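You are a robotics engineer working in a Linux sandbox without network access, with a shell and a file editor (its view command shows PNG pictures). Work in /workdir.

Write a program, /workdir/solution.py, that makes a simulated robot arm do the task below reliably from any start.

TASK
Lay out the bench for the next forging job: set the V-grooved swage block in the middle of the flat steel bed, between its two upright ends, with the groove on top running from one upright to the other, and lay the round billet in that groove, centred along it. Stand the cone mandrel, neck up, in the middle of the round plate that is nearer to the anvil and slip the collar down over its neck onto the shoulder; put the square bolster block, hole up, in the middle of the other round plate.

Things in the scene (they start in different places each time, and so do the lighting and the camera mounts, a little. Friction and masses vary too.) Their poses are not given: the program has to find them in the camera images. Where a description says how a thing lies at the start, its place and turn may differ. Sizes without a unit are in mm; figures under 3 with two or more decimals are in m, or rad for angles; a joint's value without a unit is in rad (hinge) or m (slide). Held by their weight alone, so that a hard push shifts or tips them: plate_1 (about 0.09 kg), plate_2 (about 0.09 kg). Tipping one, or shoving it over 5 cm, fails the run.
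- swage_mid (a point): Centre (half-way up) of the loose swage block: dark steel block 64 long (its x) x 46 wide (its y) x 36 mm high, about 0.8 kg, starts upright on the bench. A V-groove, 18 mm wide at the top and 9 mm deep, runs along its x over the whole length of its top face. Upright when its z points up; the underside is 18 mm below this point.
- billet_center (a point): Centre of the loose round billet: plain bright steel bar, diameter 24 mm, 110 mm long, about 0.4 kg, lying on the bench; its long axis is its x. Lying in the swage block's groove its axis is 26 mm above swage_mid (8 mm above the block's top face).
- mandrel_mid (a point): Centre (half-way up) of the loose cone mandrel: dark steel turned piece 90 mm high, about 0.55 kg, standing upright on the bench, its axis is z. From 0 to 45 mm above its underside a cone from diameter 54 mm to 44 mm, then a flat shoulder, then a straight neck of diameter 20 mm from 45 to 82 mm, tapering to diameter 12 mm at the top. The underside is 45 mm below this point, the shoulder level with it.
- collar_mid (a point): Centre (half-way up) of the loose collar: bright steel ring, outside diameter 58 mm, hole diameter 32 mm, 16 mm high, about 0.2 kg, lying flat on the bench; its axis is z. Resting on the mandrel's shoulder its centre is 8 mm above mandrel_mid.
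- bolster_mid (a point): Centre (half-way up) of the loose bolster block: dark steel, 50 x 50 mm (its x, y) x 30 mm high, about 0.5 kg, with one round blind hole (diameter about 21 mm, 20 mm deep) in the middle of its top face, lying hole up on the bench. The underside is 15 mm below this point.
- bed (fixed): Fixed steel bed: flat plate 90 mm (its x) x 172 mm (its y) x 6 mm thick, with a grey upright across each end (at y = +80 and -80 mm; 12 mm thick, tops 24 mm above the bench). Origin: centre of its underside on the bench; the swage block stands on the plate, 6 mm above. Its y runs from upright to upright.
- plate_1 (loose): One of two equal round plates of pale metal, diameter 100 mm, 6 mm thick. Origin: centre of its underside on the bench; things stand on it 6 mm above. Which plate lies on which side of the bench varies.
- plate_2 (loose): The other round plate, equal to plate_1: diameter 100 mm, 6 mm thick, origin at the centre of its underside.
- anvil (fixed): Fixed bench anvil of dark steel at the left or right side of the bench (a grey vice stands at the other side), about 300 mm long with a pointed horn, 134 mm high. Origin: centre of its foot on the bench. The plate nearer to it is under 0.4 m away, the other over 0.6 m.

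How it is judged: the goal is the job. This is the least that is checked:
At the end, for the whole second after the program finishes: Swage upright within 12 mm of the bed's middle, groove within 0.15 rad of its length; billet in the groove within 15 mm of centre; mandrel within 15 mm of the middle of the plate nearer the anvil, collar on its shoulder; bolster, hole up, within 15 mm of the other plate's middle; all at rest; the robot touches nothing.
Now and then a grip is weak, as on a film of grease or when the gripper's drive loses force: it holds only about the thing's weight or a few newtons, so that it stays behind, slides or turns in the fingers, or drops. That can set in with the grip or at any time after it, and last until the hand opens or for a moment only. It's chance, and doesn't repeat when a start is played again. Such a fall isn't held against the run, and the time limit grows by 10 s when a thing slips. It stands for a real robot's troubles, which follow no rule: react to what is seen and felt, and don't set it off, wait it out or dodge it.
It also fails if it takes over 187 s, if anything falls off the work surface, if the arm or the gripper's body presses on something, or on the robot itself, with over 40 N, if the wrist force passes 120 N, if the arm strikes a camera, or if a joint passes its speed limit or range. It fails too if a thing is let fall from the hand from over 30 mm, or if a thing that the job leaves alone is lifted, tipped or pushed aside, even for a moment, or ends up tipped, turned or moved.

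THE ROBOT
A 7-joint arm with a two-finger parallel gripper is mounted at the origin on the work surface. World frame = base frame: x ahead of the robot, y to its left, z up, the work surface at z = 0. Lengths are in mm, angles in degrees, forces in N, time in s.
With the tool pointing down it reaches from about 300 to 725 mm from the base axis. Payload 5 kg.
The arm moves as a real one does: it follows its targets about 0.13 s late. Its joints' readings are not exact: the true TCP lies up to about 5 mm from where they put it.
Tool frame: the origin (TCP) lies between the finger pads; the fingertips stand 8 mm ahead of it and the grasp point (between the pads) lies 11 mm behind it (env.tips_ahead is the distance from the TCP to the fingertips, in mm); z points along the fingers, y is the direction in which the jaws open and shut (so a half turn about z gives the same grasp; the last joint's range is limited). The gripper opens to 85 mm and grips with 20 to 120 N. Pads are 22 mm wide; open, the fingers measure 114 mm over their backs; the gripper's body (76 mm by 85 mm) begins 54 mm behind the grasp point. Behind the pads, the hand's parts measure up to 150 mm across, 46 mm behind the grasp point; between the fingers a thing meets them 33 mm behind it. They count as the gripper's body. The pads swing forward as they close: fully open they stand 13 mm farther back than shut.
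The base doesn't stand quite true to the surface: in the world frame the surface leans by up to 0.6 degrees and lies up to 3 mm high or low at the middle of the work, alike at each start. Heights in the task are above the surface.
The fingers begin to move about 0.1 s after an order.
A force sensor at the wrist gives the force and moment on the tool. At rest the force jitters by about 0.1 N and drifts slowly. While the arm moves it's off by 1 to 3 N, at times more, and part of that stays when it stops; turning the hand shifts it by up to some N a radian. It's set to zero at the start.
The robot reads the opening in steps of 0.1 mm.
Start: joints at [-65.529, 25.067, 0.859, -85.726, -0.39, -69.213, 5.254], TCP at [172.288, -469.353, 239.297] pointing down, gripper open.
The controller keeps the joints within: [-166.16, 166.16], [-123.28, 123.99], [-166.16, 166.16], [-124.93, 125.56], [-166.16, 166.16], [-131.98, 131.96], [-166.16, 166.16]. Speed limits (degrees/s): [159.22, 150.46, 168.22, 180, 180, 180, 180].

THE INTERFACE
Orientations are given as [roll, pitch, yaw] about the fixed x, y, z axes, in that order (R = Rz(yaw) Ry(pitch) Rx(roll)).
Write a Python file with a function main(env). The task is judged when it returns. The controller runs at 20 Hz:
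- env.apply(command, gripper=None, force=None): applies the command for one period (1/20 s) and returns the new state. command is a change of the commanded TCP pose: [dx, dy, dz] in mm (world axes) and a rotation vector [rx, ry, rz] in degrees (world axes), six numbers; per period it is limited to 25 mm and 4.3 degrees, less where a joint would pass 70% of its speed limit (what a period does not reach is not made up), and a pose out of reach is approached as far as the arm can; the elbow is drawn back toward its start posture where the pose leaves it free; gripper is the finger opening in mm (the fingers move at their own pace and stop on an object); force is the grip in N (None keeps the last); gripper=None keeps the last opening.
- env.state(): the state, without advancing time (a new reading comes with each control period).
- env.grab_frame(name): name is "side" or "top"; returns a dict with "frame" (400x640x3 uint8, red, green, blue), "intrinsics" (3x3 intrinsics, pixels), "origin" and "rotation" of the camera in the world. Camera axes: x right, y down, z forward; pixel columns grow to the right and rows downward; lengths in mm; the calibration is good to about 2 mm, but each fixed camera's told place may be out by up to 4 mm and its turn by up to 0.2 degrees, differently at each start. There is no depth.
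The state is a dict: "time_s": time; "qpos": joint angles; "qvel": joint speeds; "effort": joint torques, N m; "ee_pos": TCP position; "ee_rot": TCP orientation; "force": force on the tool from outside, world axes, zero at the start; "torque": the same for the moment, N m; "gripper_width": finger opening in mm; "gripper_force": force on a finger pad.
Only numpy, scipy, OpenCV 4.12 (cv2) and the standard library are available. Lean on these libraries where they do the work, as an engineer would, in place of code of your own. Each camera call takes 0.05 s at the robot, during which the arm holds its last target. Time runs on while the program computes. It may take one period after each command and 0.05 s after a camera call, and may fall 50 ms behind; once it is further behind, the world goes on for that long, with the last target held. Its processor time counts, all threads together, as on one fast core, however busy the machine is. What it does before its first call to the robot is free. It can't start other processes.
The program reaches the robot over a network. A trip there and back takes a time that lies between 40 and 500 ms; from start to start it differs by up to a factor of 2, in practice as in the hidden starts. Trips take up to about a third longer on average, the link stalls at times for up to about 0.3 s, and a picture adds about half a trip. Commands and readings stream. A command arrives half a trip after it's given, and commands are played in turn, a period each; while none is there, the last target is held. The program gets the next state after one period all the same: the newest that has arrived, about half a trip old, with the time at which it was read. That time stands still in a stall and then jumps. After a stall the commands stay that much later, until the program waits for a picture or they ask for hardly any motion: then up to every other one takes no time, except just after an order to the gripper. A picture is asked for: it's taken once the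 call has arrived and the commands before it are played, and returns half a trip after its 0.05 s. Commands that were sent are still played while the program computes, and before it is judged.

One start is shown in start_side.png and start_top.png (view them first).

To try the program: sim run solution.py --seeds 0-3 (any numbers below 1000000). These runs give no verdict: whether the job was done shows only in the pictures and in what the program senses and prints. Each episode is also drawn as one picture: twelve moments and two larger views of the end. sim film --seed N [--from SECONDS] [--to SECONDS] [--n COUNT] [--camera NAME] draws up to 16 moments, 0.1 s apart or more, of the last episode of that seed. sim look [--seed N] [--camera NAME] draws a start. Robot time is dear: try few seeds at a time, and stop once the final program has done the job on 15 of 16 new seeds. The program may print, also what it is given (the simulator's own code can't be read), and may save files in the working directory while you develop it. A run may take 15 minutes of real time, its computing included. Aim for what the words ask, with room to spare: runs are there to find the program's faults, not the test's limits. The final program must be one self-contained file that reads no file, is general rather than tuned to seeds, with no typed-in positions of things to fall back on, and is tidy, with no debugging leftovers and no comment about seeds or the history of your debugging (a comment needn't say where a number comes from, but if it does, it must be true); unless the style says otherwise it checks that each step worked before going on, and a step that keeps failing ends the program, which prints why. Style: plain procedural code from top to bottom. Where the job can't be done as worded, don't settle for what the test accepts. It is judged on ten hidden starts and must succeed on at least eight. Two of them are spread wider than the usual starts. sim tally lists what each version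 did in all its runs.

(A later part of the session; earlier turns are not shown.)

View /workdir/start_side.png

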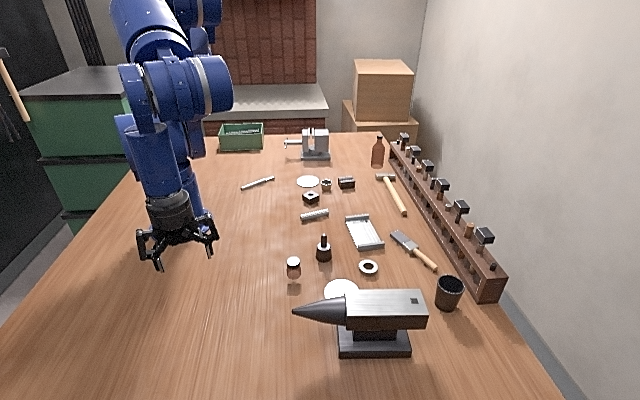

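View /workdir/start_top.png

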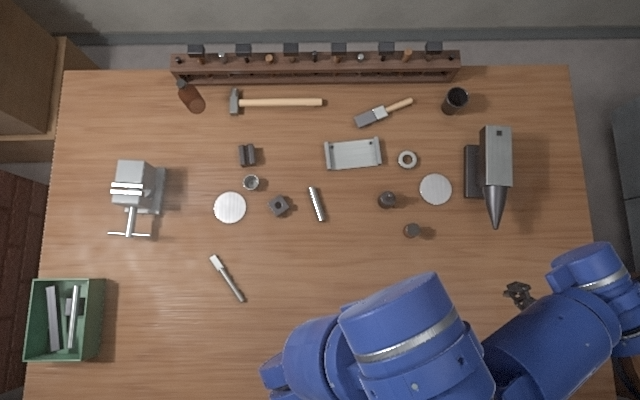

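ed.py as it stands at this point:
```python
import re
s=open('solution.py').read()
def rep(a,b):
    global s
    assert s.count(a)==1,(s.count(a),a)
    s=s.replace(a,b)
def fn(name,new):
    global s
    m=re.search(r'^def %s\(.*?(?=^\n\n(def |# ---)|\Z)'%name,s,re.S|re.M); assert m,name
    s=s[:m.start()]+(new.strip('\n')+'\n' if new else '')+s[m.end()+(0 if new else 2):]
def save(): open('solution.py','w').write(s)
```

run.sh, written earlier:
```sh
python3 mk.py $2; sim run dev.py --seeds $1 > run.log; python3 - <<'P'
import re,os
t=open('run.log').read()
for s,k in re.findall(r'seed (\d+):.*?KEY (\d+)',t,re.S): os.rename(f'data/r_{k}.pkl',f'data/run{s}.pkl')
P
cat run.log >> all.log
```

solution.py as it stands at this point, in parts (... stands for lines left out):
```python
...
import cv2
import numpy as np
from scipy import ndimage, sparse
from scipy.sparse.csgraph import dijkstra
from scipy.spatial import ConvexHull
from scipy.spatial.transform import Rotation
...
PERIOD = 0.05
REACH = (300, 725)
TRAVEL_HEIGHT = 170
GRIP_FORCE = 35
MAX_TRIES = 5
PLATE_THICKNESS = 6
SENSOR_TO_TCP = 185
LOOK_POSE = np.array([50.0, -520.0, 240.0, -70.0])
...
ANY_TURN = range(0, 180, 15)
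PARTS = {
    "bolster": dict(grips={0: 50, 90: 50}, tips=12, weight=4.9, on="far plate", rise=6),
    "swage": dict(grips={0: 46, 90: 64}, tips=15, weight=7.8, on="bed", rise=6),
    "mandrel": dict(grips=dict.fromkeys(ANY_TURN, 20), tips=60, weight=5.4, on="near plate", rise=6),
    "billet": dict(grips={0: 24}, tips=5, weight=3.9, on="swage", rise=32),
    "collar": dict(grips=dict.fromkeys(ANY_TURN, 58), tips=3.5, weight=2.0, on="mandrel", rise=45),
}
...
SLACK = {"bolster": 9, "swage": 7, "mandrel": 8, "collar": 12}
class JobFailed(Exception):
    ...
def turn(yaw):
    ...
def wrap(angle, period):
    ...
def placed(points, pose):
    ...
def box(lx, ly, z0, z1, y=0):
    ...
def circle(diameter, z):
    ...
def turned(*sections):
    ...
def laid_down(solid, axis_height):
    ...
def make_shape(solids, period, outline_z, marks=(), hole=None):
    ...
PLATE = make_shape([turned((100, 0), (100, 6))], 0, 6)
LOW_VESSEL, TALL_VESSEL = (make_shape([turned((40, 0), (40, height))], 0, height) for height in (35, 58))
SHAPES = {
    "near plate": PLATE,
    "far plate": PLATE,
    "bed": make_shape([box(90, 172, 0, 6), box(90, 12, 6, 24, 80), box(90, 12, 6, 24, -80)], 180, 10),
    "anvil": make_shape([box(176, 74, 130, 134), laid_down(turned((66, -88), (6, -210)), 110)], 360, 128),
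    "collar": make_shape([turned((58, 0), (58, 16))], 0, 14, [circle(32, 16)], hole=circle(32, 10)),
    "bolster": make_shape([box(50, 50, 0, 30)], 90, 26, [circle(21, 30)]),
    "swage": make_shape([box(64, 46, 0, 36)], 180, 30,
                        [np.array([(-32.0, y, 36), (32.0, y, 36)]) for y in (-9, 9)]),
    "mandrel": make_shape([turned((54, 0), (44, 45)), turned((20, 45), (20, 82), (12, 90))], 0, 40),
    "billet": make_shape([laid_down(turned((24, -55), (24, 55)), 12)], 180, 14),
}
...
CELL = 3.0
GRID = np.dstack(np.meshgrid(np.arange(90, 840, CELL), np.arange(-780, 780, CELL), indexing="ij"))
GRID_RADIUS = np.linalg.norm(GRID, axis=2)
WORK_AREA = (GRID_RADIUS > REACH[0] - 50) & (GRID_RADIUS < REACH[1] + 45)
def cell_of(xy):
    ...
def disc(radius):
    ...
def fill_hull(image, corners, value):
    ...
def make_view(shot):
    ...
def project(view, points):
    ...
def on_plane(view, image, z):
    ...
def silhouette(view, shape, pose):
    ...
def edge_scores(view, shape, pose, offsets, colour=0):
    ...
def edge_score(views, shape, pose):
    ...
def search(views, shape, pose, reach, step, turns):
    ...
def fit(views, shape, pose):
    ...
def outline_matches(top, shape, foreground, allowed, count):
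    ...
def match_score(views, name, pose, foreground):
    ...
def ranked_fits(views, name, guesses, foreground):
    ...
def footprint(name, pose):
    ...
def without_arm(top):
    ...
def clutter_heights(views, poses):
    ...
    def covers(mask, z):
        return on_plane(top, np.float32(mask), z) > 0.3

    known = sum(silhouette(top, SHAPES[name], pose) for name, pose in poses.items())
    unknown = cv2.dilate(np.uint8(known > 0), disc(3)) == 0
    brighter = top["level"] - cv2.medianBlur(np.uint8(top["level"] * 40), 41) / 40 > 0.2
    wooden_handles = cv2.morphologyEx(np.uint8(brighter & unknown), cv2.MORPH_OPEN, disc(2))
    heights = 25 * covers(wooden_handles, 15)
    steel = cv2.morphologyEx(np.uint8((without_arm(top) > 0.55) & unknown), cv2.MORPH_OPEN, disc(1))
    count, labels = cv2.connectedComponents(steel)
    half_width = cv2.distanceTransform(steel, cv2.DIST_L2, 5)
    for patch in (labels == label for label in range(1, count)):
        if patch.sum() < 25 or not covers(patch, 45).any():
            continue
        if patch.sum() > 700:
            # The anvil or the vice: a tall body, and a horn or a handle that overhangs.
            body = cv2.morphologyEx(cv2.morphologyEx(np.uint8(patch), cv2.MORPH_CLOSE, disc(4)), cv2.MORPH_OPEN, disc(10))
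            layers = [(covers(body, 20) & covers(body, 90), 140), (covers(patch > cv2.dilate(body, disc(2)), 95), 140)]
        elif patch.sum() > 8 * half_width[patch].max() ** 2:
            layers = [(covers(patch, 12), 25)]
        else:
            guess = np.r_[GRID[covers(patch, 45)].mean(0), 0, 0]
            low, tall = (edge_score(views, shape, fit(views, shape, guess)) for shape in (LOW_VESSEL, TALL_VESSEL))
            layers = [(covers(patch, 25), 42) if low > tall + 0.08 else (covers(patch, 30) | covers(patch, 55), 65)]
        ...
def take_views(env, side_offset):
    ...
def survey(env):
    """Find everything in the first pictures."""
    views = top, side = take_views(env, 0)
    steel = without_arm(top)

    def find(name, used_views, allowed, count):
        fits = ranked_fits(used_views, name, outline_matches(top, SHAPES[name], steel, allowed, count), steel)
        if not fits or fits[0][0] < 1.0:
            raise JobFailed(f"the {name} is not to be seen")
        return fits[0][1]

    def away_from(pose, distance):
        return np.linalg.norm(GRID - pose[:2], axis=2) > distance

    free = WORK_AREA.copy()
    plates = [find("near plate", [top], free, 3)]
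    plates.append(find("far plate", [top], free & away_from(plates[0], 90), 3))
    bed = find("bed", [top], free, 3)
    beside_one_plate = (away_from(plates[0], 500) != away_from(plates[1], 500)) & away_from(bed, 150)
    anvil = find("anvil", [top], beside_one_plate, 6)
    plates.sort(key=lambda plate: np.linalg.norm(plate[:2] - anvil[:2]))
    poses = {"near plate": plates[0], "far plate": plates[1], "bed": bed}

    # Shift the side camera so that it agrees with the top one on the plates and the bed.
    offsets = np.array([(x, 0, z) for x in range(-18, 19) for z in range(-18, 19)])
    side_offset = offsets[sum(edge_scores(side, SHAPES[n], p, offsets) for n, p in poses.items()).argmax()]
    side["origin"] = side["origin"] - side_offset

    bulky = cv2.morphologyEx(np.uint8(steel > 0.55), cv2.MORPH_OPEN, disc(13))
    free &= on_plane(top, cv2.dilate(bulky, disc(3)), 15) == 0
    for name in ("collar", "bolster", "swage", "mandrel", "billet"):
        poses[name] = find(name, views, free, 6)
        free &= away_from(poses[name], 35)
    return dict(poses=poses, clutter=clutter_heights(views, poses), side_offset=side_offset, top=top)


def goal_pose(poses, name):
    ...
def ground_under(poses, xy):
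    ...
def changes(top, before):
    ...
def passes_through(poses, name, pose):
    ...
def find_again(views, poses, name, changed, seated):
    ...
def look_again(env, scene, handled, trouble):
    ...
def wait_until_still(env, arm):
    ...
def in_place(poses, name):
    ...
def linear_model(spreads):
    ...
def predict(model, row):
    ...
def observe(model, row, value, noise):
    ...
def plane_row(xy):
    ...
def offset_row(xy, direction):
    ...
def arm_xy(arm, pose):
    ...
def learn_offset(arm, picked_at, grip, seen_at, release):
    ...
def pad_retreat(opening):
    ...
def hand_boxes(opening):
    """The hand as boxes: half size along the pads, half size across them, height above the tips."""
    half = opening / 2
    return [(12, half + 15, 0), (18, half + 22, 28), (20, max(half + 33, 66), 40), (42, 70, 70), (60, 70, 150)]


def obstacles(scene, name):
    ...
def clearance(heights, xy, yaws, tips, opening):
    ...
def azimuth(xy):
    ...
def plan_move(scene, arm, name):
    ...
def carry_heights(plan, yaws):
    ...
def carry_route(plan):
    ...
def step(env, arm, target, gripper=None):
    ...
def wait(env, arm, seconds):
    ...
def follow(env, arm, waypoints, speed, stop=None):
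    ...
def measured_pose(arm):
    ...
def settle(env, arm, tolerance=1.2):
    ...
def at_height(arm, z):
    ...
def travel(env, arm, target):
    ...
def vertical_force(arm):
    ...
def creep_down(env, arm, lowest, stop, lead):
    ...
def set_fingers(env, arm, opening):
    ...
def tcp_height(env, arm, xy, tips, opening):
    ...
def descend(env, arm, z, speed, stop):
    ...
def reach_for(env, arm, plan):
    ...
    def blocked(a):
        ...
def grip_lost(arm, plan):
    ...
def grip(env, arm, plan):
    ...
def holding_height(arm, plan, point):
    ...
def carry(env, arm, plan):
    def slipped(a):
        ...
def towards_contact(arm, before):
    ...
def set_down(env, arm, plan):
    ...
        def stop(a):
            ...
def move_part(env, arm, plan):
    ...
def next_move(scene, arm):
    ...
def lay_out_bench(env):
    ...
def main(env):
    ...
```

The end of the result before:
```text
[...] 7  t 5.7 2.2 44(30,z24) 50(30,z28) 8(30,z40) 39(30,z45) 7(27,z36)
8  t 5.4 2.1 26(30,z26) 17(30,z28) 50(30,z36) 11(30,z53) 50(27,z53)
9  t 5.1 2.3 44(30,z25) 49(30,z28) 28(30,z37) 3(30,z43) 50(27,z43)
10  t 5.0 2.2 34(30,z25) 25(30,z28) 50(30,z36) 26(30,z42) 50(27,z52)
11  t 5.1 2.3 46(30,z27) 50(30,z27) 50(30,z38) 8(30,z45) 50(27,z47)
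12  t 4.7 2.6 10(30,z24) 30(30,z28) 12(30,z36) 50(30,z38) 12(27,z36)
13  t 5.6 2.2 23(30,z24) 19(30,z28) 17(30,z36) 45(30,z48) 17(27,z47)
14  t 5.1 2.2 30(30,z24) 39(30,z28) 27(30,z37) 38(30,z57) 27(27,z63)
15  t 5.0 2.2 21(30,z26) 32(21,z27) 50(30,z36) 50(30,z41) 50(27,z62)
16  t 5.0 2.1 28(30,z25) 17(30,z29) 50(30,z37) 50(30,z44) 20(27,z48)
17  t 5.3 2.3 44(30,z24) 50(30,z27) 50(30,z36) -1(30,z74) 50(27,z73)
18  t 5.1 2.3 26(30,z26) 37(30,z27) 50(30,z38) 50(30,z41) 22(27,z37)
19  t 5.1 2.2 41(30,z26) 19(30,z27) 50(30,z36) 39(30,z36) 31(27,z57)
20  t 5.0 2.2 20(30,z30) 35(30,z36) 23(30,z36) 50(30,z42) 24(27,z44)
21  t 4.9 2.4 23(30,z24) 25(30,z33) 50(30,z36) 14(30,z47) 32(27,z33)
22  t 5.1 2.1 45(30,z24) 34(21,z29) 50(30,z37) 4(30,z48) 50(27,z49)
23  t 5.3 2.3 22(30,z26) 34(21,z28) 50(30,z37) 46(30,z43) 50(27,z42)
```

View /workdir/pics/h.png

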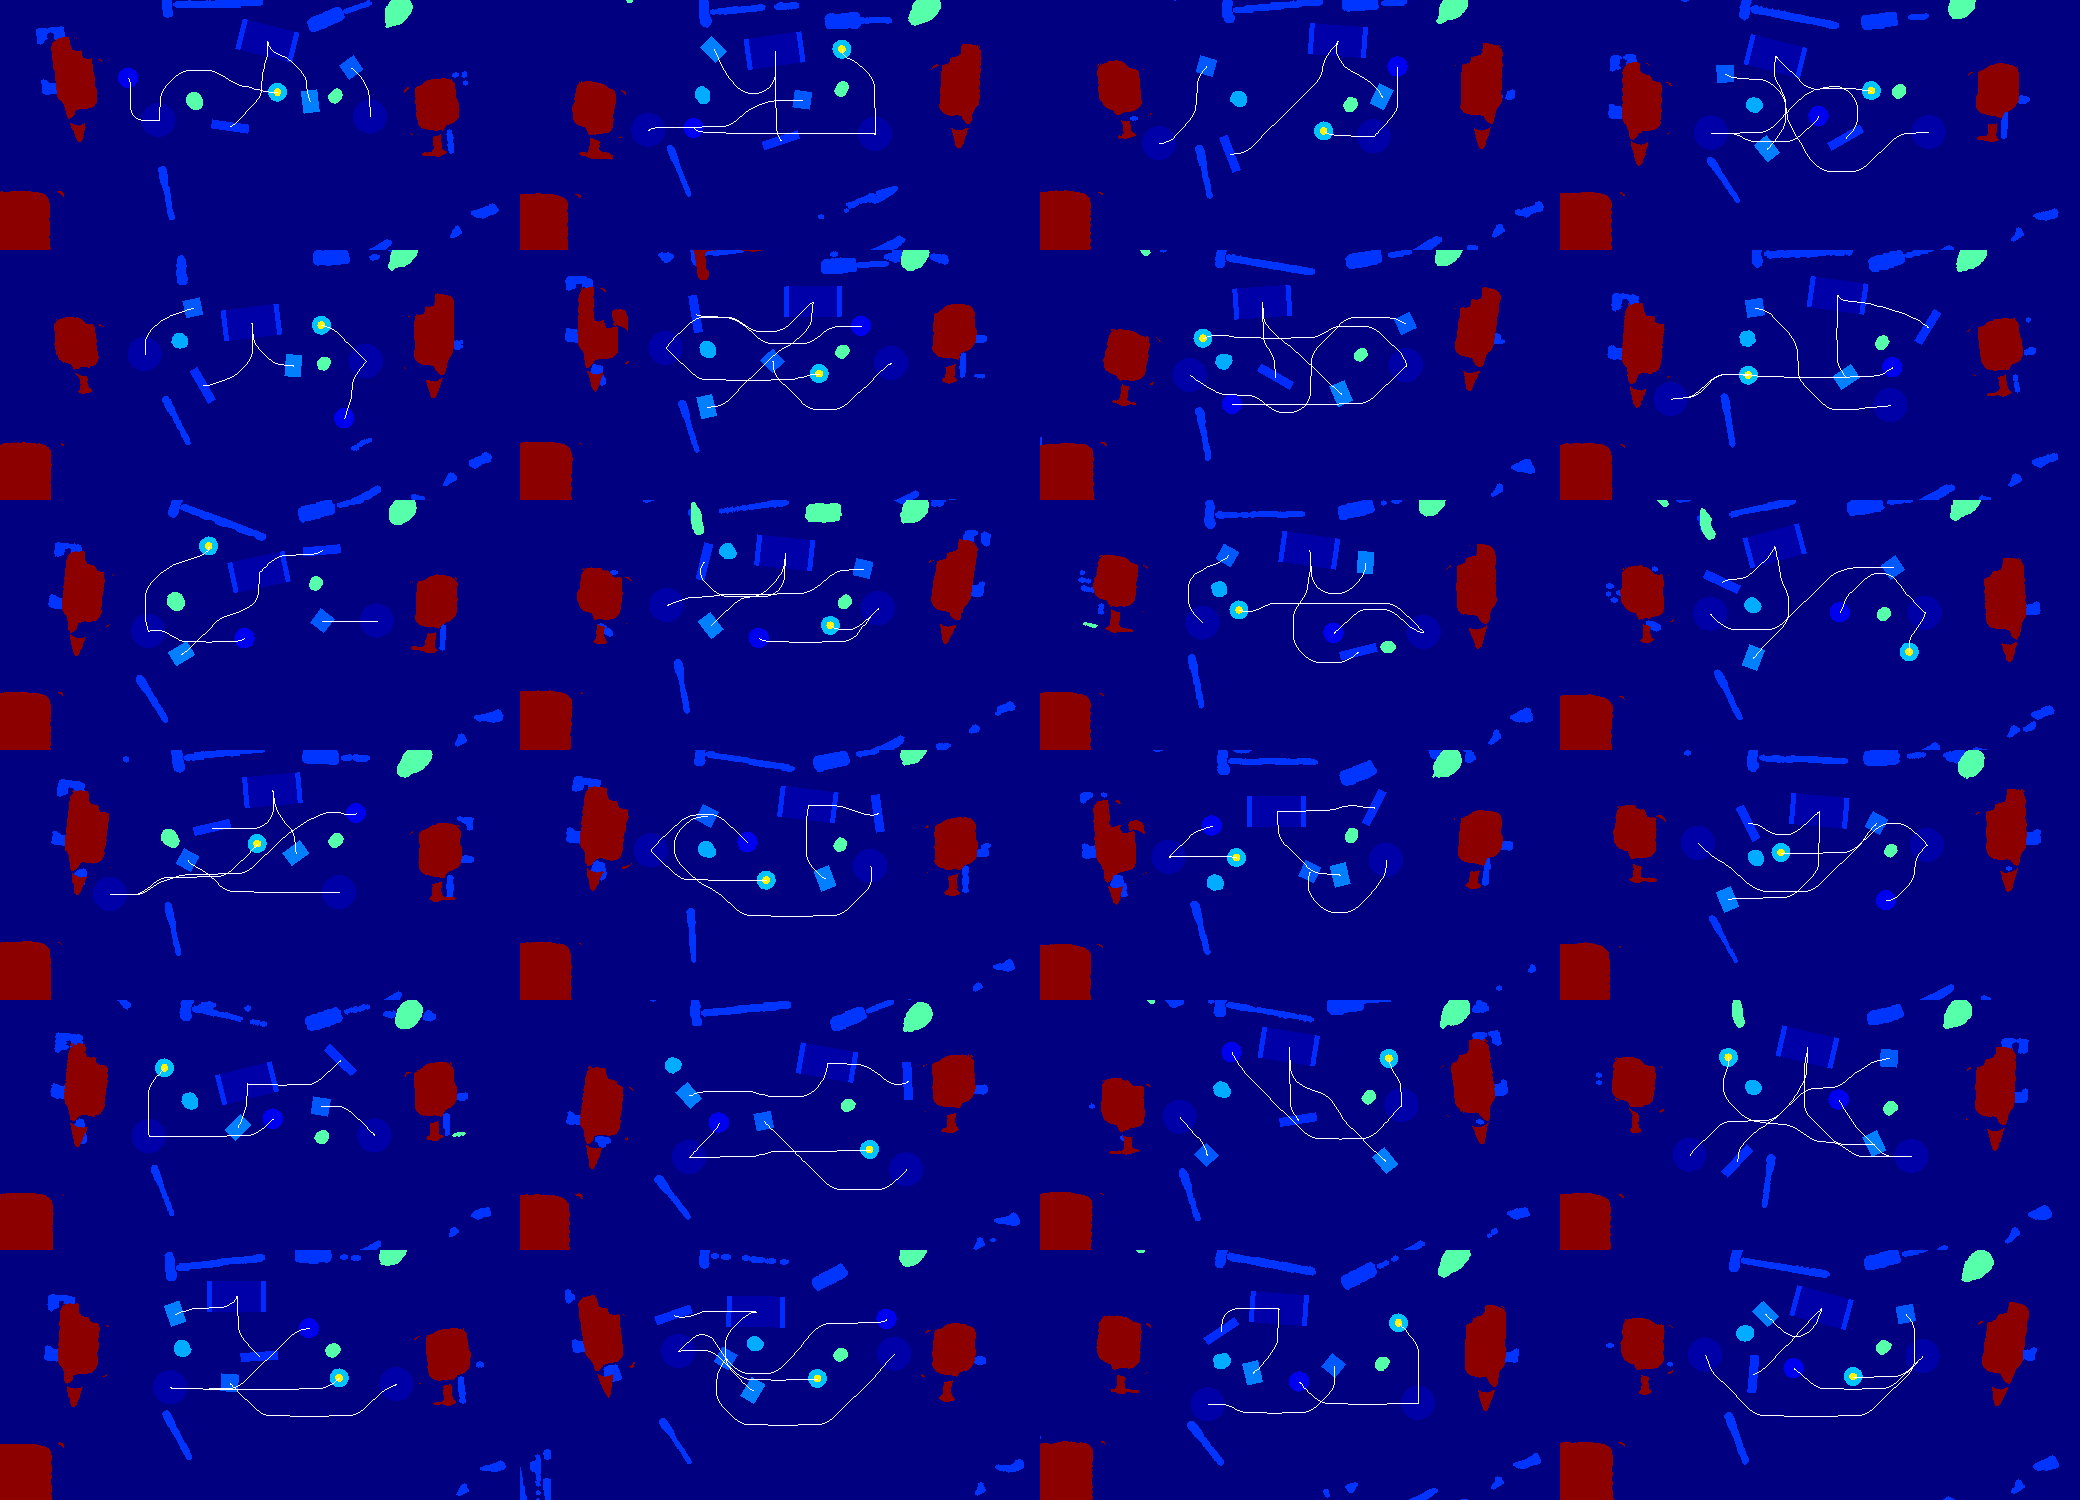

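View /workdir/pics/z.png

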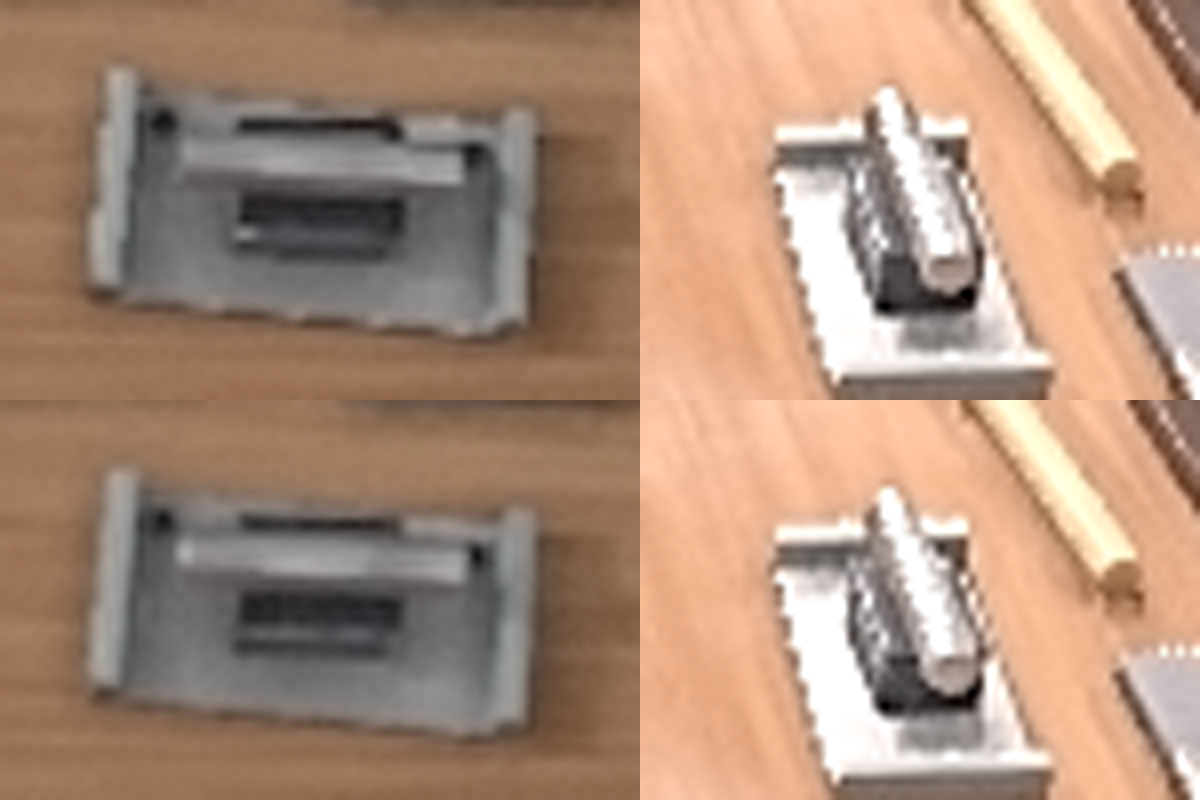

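```bash
cd /workdir; cat > e3.py <<'E'
from ed import *
import ed
rep('''    return [(12, half + 15, 0), (18, half + 22, 28), (20, max(half + 33, 66), 40), (42, 70, 70), (60, 70, 150)]''',
'''    fingers = [(12, half + 15, 0), (15, half + 24, 30), (18, half + 33, 39), (20, 72, 60)]
    return fingers + [(43, 43, 60), (60, 60, 150)]''')
rep("covers(patch, 25), 42)","covers(patch, 25), 38)")
rep("clutter=clutter_heights(views, poses), side_offset=side_offset, top=top)","clutter=clutter, side_offset=side_offset, top=top)")
rep('''    return dict(poses=poses,''','''    clutter = np.maximum(clutter_heights(views, poses), footprint("anvil", anvil))
    return dict(poses=poses,''')
ed.save()
E
python3 e3.py; OMP_NUM_THREADS=1 python3 t4.py | sed 's/anv.* t / t /' | awk '{print $1,$5,$6,$7,$8,$9}' | column -c 200;  bash run.sh 9 ; grep -v -e "route z" run.log;  bash run.sh 17;  grep -v -e "route z" run.log; bash run.sh 12-13;  grep -v -e "route z" run.log
```

```text
seed 9: ran (110.98 s, 2.77 s of it while the program computed)
  peaks (forces smoothed over 0.04 s; joint_speed as a share of its limit): {'wrist_N': 32.88, 'joint_speed': 0.35}
  printed:
    2.5 {'start': [633.0, -251.0, 0.0, 78.0], 'goal': [523.5, 339.0, 6.0, 0.0], 'opening': 80, 'pick_yaw': -12.0, 'place_yaw': -12.0, 'room': 43.7}
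      touch 6.7 expected 0.0 +- 3.3 [ 633. -251.]
      held 49.3 force 36.9 weight 4.6
      contact -0.0 doubt 3.7 [-4.5  3.7 19.1]
    bolster [(2.16, [522.0, 338.0, 6.0, -11.0]), (2.16, [522.0, 338.0, 6.0, 78.0]), (1.28, [510.5, 306.0, 6.0, 65.0])]
      offset obs 1.1 exp 0.0 +- 4.6
      offset obs 0.8 exp 0.0 +- 4.2
    bolster: set down; seen 1.4 mm from its place
    25.7 {'start': [462.0, 206.0, 0.0, 37.0], 'goal': [680.0, -15.5, 6.0, 264.0], 'opening': 76, 'pick_yaw': 37.0, 'place_yaw': 84.0, 'room': 50.0}
      touch 1.1 expected 1.4 +- 2.9 [462. 207.]
      held 45.4 force 36.2 weight 3.7
    swage: the grip is weak
      held 45.4 force 36.7 weight 7.0
      contact 0.4 doubt 1.2 [-8.8  4.8 10.2]
    swage [(2.11, [684.0, -18.0, 6.0, 263.0]), (1.32, [671.5, -8.5, 6.0, -4.0]), (1.07, [665.5, -44.0, 6.0, 81.0])]
      offset obs 3.8 exp -0.0 +- 4.2
      offset obs 1.0 exp 2.3 +- 2.6
    swage: set down; seen 4.7 mm from its place
    51.9 {'start': [462.5, -152.0, 0.0, 0.0], 'goal': [514.0, -295.5, 6.0, 0.0], 'opening': 50, 'pick_yaw': -30.0, 'place_yaw': -30.0, 'room': 45.7}
      held 18.6 force 34.4 weight 5.9
      contact 0.4 doubt 0.3 [-0.4  6.  18.4]
    mandrel [(2.07, [515.5, -293.0, 6.0, 0.0]), (2.07, [515.5, -293.0, 6.0, 0.0]), (-0.12, [456.0, -153.0, 0.0, 0.0])]
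      offset obs -4.7 exp -1.6 +- 3.1
      offset obs 0.6 exp 0.1 +- 0.4
    mandrel: set down; seen 2.9 mm from its place
    66.4 {'start': [425.0, 62.5, 0.0, 0.0], 'goal': [515.5, -293.0, 51.0, 0.0], 'opening': 85, 'pick_yaw': -60.0, 'place_yaw': -60.0, 'room': 43.1}
      touch 1.5 expected 2.4 +- 0.9 [422.  62.]
      held 55.6 force 37.4 weight 2.2
      contact 0.7 doubt 0.9 [-1.7  1.1  6.8]
    collar [(2.04, [517.0, -291.5, 51.0, 0.0]), (0.55, [187.5, 714.5, 0.0, 0.0]), (0.46, [182.5, 673.5, 0.0, 0.0])]
    collar: set down; seen 2.1 mm from its place
    87.8 {'start': [655.0, 225.0, 0.0, 166.0], 'goal': [684.0, -18.0, 38.0, 263.0], 'opening': 54, 'pick_yaw': -14.0, 'place_yaw': -97.0, 'room': 4.7}
      touch 2.1 expected 2.2 +- 1.6 [652. 226.]
      held 22.5 force 35.2 weight 4.7
      contact -0.3 doubt 0.5 [-4.6 -0.3  7.7]
    billet [(1.77, [683.5, -18.0, 38.0, 268.0]), (-0.33, [660.5, 230.0, 0.0, 177.0])]
    billet: set down; seen 0.5 mm from its place
    {'collar': [1.5, 1.5, 0.0, 0.0], 'bolster': [-1.5, -1.0, 0.0, -11.0], 'swage': [4.0, -2.5, 0.0, -1.0], 'mandrel': [1.5, 2.5, 0.0, 0.0], 'billet': [-0.5, 0.0, 0.0, 5.0]}
    The bench is laid out.
    KEY 2692007
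seed 9 drawn, picture: /workdir/pics/film_33_9.png
1 run
seed 17: ran (121.31 s, 3.52 s of it while the program computed)
  peaks (forces smoothed over 0.04 s; joint_speed as a share of its limit): {'wrist_N': 41.84, 'joint_speed': 0.34}
  printed:
    3.7 {'start': [476.0, 47.5, 0.0, 11.0], 'goal': [330.5, -380.0, 6.0, 0.0], 'opening': 80, 'pick_yaw': -79.0, 'place_yaw': -79.0, 'room': 50.0}
      touch 2.2 expected 0.0 +- 2.5 [476.  48.]
      held 49.4 force 37.1 weight 5.7
      contact 4.1 doubt 3.6 [0.  3.  9.7]
    bolster [(2.32, [326.5, -378.0, 6.0, 11.0]), (2.29, [327.0, -376.5, 6.0, 12.0]), (1.83, [330.0, -392.0, 6.0, 14.0])]
      offset obs 3.6 exp 0.0 +- 5.0
      offset obs 2.8 exp -0.0 +- 3.2
    bolster: set down; seen 4.5 mm from its place
    25.6 {'start': [552.5, 271.5, 0.0, 42.0], 'goal': [650.5, -142.5, 6.0, 260.0], 'opening': 76, 'pick_yaw': 42.0, 'place_yaw': 80.0, 'room': 50.0}
      touch 1.4 expected 2.2 +- 2.1 [554. 273.]
      held 45.4 force 36.7 weight 6.3
      contact 3.9 doubt 2.3 [-1.9 -3.   8.2]
    swage [(1.86, [649.0, -136.5, 6.0, 261.0]), (1.36, [642.0, -125.0, 6.0, -11.0]), (1.11, [653.5, -158.0, 6.0, -7.0])]
      offset obs -5.1 exp -2.4 +- 2.8
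      offset obs -8.6 exp -3.6 +- 2.7
    swage: set down; seen 6.2 mm from its place
    51.6 {'start': [390.5, -269.5, 0.0, 0.0], 'goal': [367.5, 271.0, 6.0, 0.0], 'opening': 50, 'pick_yaw': -15.0, 'place_yaw': -15.0, 'room': 50.0}
      held 18.7 force 27.1 weight 2.3
    mandrel: the grip is weak
      held 18.7 force 10.4 weight 0.7
    mandrel: the grip is weak
      held 18.6 force 35.6 weight 4.5
      contact -4.4 doubt 2.5 [-3.9  0.7 15.6]
    mandrel [(2.14, [367.5, 274.5, 6.0, 0.0]), (2.14, [367.5, 274.5, 6.0, 0.0]), (1.28, [368.0, 248.0, 6.0, 0.0])]
      offset obs -0.8 exp 2.5 +- 4.1
      offset obs 1.6 exp 0.6 +- 2.4
    mandrel: set down; seen 3.5 mm from its place
    81.4 {'start': [470.5, 181.5, 0.0, 0.0], 'goal': [367.5, 274.5, 51.0, 0.0], 'opening': 85, 'pick_yaw': -60.0, 'place_yaw': -60.0, 'room': 50.0}
      held 57.2 force 37.6 weight 2.0
      contact -1.1 doubt 1.0 [-3.  -1.1 17.9]
    collar [(1.79, [369.0, 275.0, 51.0, 0.0]), (0.19, [475.5, 178.5, 0.0, 0.0])]
    collar: set down; seen 1.6 mm from its place
    100.2 {'start': [591.5, -381.0, 0.0, 3.0], 'goal': [649.0, -136.5, 38.0, 261.0], 'opening': 54, 'pick_yaw': 3.0, 'place_yaw': 81.0, 'room': 5.1}
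      touch 7.7 expected 2.3 +- 2.8 [ 595. -388.]
      held 22.5 force 35.0 weight 3.8
      contact -0.6 doubt 0.6 [-2.1 -2.8 10.7]
    billet [(1.93, [654.0, -132.0, 38.0, 259.0]), (-0.29, [588.5, -379.5, 0.0, -5.0])]
    billet: set down; seen 6.7 mm from its place
    {'collar': [1.5, 0.5, 0.0, 0.0], 'bolster': [-4.0, 2.0, 0.0, 11.0], 'swage': [-1.5, 6.0, 0.0, 1.0], 'mandrel': [0.0, 3.5, 0.0, 0.0], 'billet': [5.0, 4.5, 0.0, -2.0]}
    The bench is laid out.
    KEY 2992878
seed 17 drawn, picture: /workdir/pics/film_34_17.png
1 run
seed 12: ran (115.02 s, 3.4 s of it while the program computed)
  peaks (forces smoothed over 0.04 s; joint_speed as a share of its limit): {'wrist_N': 35.0, 'joint_speed': 0.68}
  printed:
    3.2 {'start': [528.5, -108.5, 0.0, 127.0], 'goal': [718.0, -38.5, 6.0, 95.0], 'opening': 76, 'pick_yaw': -53.0, 'place_yaw': -85.0, 'room': 34.2}
      touch 4.0 expected 0.0 +- 2.6 [ 528. -108.]
      held 45.4 force 37.0 weight 8.2
      contact 1.0 doubt 1.6 [-2.9  1.3  6.4]
    swage [(2.14, [717.0, -38.5, 6.0, 94.0]), (2.14, [717.0, -38.5, 6.0, 94.0]), (1.13, [688.0, -59.0, 6.0, 95.0])]
      offset obs 1.4 exp 0.0 +- 4.3
      offset obs 0.4 exp -0.6 +- 1.8
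    swage: set down; seen 1.0 mm from its place
    22.7 {'start': [557.5, 7.5, 0.0, 0.0], 'goal': [407.0, 449.0, 6.0, 0.0], 'opening': 50, 'pick_yaw': 30.0, 'place_yaw': 30.0, 'room': 22.3}
      held 18.6 force 34.3 weight 5.9
      contact -2.4 doubt 3.5 [ 1.  -2.4 15.3]
    mandrel [(1.96, [406.0, 448.0, 6.0, 0.0]), (1.96, [406.0, 448.0, 6.0, 0.0]), (-0.07, [549.0, 17.5, 0.0, 0.0])]
      offset obs -0.7 exp -0.9 +- 4.9
      offset obs 2.2 exp -0.1 +- 3.2
    mandrel: set down; seen 1.1 mm from its place
    44.8 {'start': [606.0, 142.5, 0.0, 103.0], 'goal': [717.0, -38.5, 38.0, 94.0], 'opening': 54, 'pick_yaw': -77.0, 'place_yaw': -86.0, 'room': 47.5}
      touch 2.2 expected 2.8 +- 2.1 [608. 142.]
      held 22.5 force 34.5 weight 4.3
      contact 1.3 doubt 1.4 [-3.2  1.3  7.7]
    billet [(1.92, [716.0, -35.5, 38.0, 93.0]), (-0.24, [603.0, 141.0, 0.0, 100.0])]
    billet: set down; seen 3.2 mm from its place
    67.2 {'start': [649.5, -289.5, 0.0, 0.0], 'goal': [406.0, 448.0, 51.0, 0.0], 'opening': 85, 'pick_yaw': 15.0, 'place_yaw': 30.0, 'room': 19.8}
      touch 7.5 expected 4.5 +- 1.8 [ 650. -291.]
      held 56.9 force 37.6 weight 2.1
      contact 2.0 doubt 2.2 [ 0.1 -2.  10.2]
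    collar [(1.87, [407.5, 445.5, 51.0, 0.0]), (0.23, [647.0, -288.0, 0.0, 0.0])]
    collar: set down; seen 2.9 mm from its place
    92.7 {'start': [508.5, 216.0, 0.0, 61.0], 'goal': [412.0, -238.0, 6.0, 0.0], 'opening': 80, 'pick_yaw': -119.0, 'place_yaw': -149.0, 'room': 3.2}
      touch 1.4 expected 0.6 +- 0.9 [511. 216.]
      held 49.3 force 37.1 weight 5.5
      contact -0.5 doubt 1.3 [-0.7  9.  31.5]
    bolster [(2.38, [410.5, -235.0, 6.0, 31.0]), (1.68, [411.5, -236.5, 6.0, 11.0]), (-0.03, [516.0, 212.5, 0.0, 72.0])]
      offset obs 4.3 exp 0.5 +- 3.7
      offset obs 0.9 exp 0.6 +- 2.0
    bolster: set down; seen 3.4 mm from its place
    {'collar': [1.5, -2.5, 0.0, 0.0], 'bolster': [-1.5, 3.0, 0.0, 31.0], 'swage': [-1.0, 0.0, 0.0, -1.0], 'mandrel': [-1.0, -1.5, 0.0, 0.0], 'billet': [-1.0, 3.0, 0.0, -1.0]}
    The bench is laid out.
    KEY 2807613
seed 13: ran (111.19 s, 3.17 s of it while the program computed)
  peaks (forces smoothed over 0.04 s; joint_speed as a share of its limit): {'wrist_N': 56.05, 'joint_speed': 0.66}
  printed:
    3.1 {'start': [641.0, 218.0, 0.0, 62.0], 'goal': [491.0, -272.0, 6.0, 0.0], 'opening': 80, 'pick_yaw': -28.0, 'place_yaw': -28.0, 'room': 23.9}
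      touch 2.2 expected 0.0 +- 3.2 [641. 218.]
      held 49.1 force 37.7 weight 5.1
      contact 5.0 doubt 3.3 [-0.9  0.3 10.4]
    bolster [(2.24, [493.0, -269.0, 6.0, 61.0]), (1.77, [493.5, -270.5, 6.0, -11.0]), (1.28, [482.5, -287.0, 6.0, 12.0])]
      offset obs -3.9 exp 0.0 +- 4.4
      offset obs -0.1 exp 0.0 +- 3.6
    bolster: set down; seen 3.6 mm from its place
    29.9 {'start': [453.5, -136.0, 0.0, 20.0], 'goal': [675.0, -85.0, 6.0, 263.0], 'opening': 76, 'pick_yaw': -160.0, 'place_yaw': -97.0, 'room': 29.6}
      touch 4.0 expected 0.8 +- 2.5 [ 452. -139.]
      held 45.5 force 36.9 weight 7.0
      contact 1.9 doubt 1.4 [-0.8  3.1  6.1]
    swage [(2.11, [675.0, -86.5, 6.0, 263.0]), (1.39, [665.0, -75.5, 6.0, -6.0]), (1.09, [660.5, -107.0, 6.0, -8.0])]
      offset obs -0.9 exp -1.1 +- 4.0
      offset obs -0.3 exp 0.7 +- 2.5
    swage: set down; seen 1.5 mm from its place
    50.1 {'start': [448.0, 39.5, 0.0, 0.0], 'goal': [537.5, 386.0, 6.0, 0.0], 'opening': 50, 'pick_yaw': -60.0, 'place_yaw': -60.0, 'room': 24.8}
      held 18.6 force 34.3 weight 5.8
      contact -0.5 doubt 1.1 [-1.6  1.7 13.4]
    mandrel [(2.14, [536.5, 386.5, 6.0, 0.0]), (2.14, [536.5, 386.5, 6.0, 0.0]), (1.5, [528.0, 373.0, 6.0, 0.0])]
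      offset obs -0.3 exp -1.3 +- 3.5
      offset obs 0.5 exp -0.8 +- 1.0
    mandrel: set down; seen 1.4 mm from its place
    69.2 {'start': [648.0, -295.0, 0.0, 8.0], 'goal': [675.0, -86.5, 38.0, 263.0], 'opening': 54, 'pick_yaw': 8.0, 'place_yaw': 83.0, 'room': 50.0}
      touch 7.1 expected 4.0 +- 2.2 [ 646. -298.]
      held 22.5 force 35.4 weight 4.3
      contact -0.4 doubt 0.4 [ 4.7 -1.  10.6]
    billet [(1.79, [676.5, -88.0, 38.0, 264.0]), (-0.34, [646.0, -299.0, 0.0, -1.0])]
    billet: set down; seen 2.1 mm from its place
    89.8 {'start': [562.0, 95.5, 0.0, 0.0], 'goal': [536.5, 386.5, 51.0, 0.0], 'opening': 85, 'pick_yaw': -75.0, 'place_yaw': -75.0, 'room': 26.2}
      held 56.9 force 37.7 weight 2.1
      contact 0.4 doubt 0.6 [-0.8  1.3  7. ]
    collar [(1.88, [537.5, 386.0, 51.0, 0.0]), (0.16, [554.5, 94.0, 0.0, 0.0])]
    collar: set down; seen 1.1 mm from its place
    {'collar': [1.0, -0.5, 0.0, 0.0], 'bolster': [2.0, 3.0, 0.0, 61.0], 'swage': [0.0, -1.5, 0.0, 0.0], 'mandrel': [-1.5, -0.5, 0.0, 0.0], 'billet': [1.5, -1.5, 0.0, 1.0]}
    The bench is laid out.
    KEY 2944151
seed 12 drawn, picture: /workdir/pics/film_36_12.png
seed 13 drawn, picture: /workdir/pics/film_36_13.png
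2 run
bash: column: command not found
```

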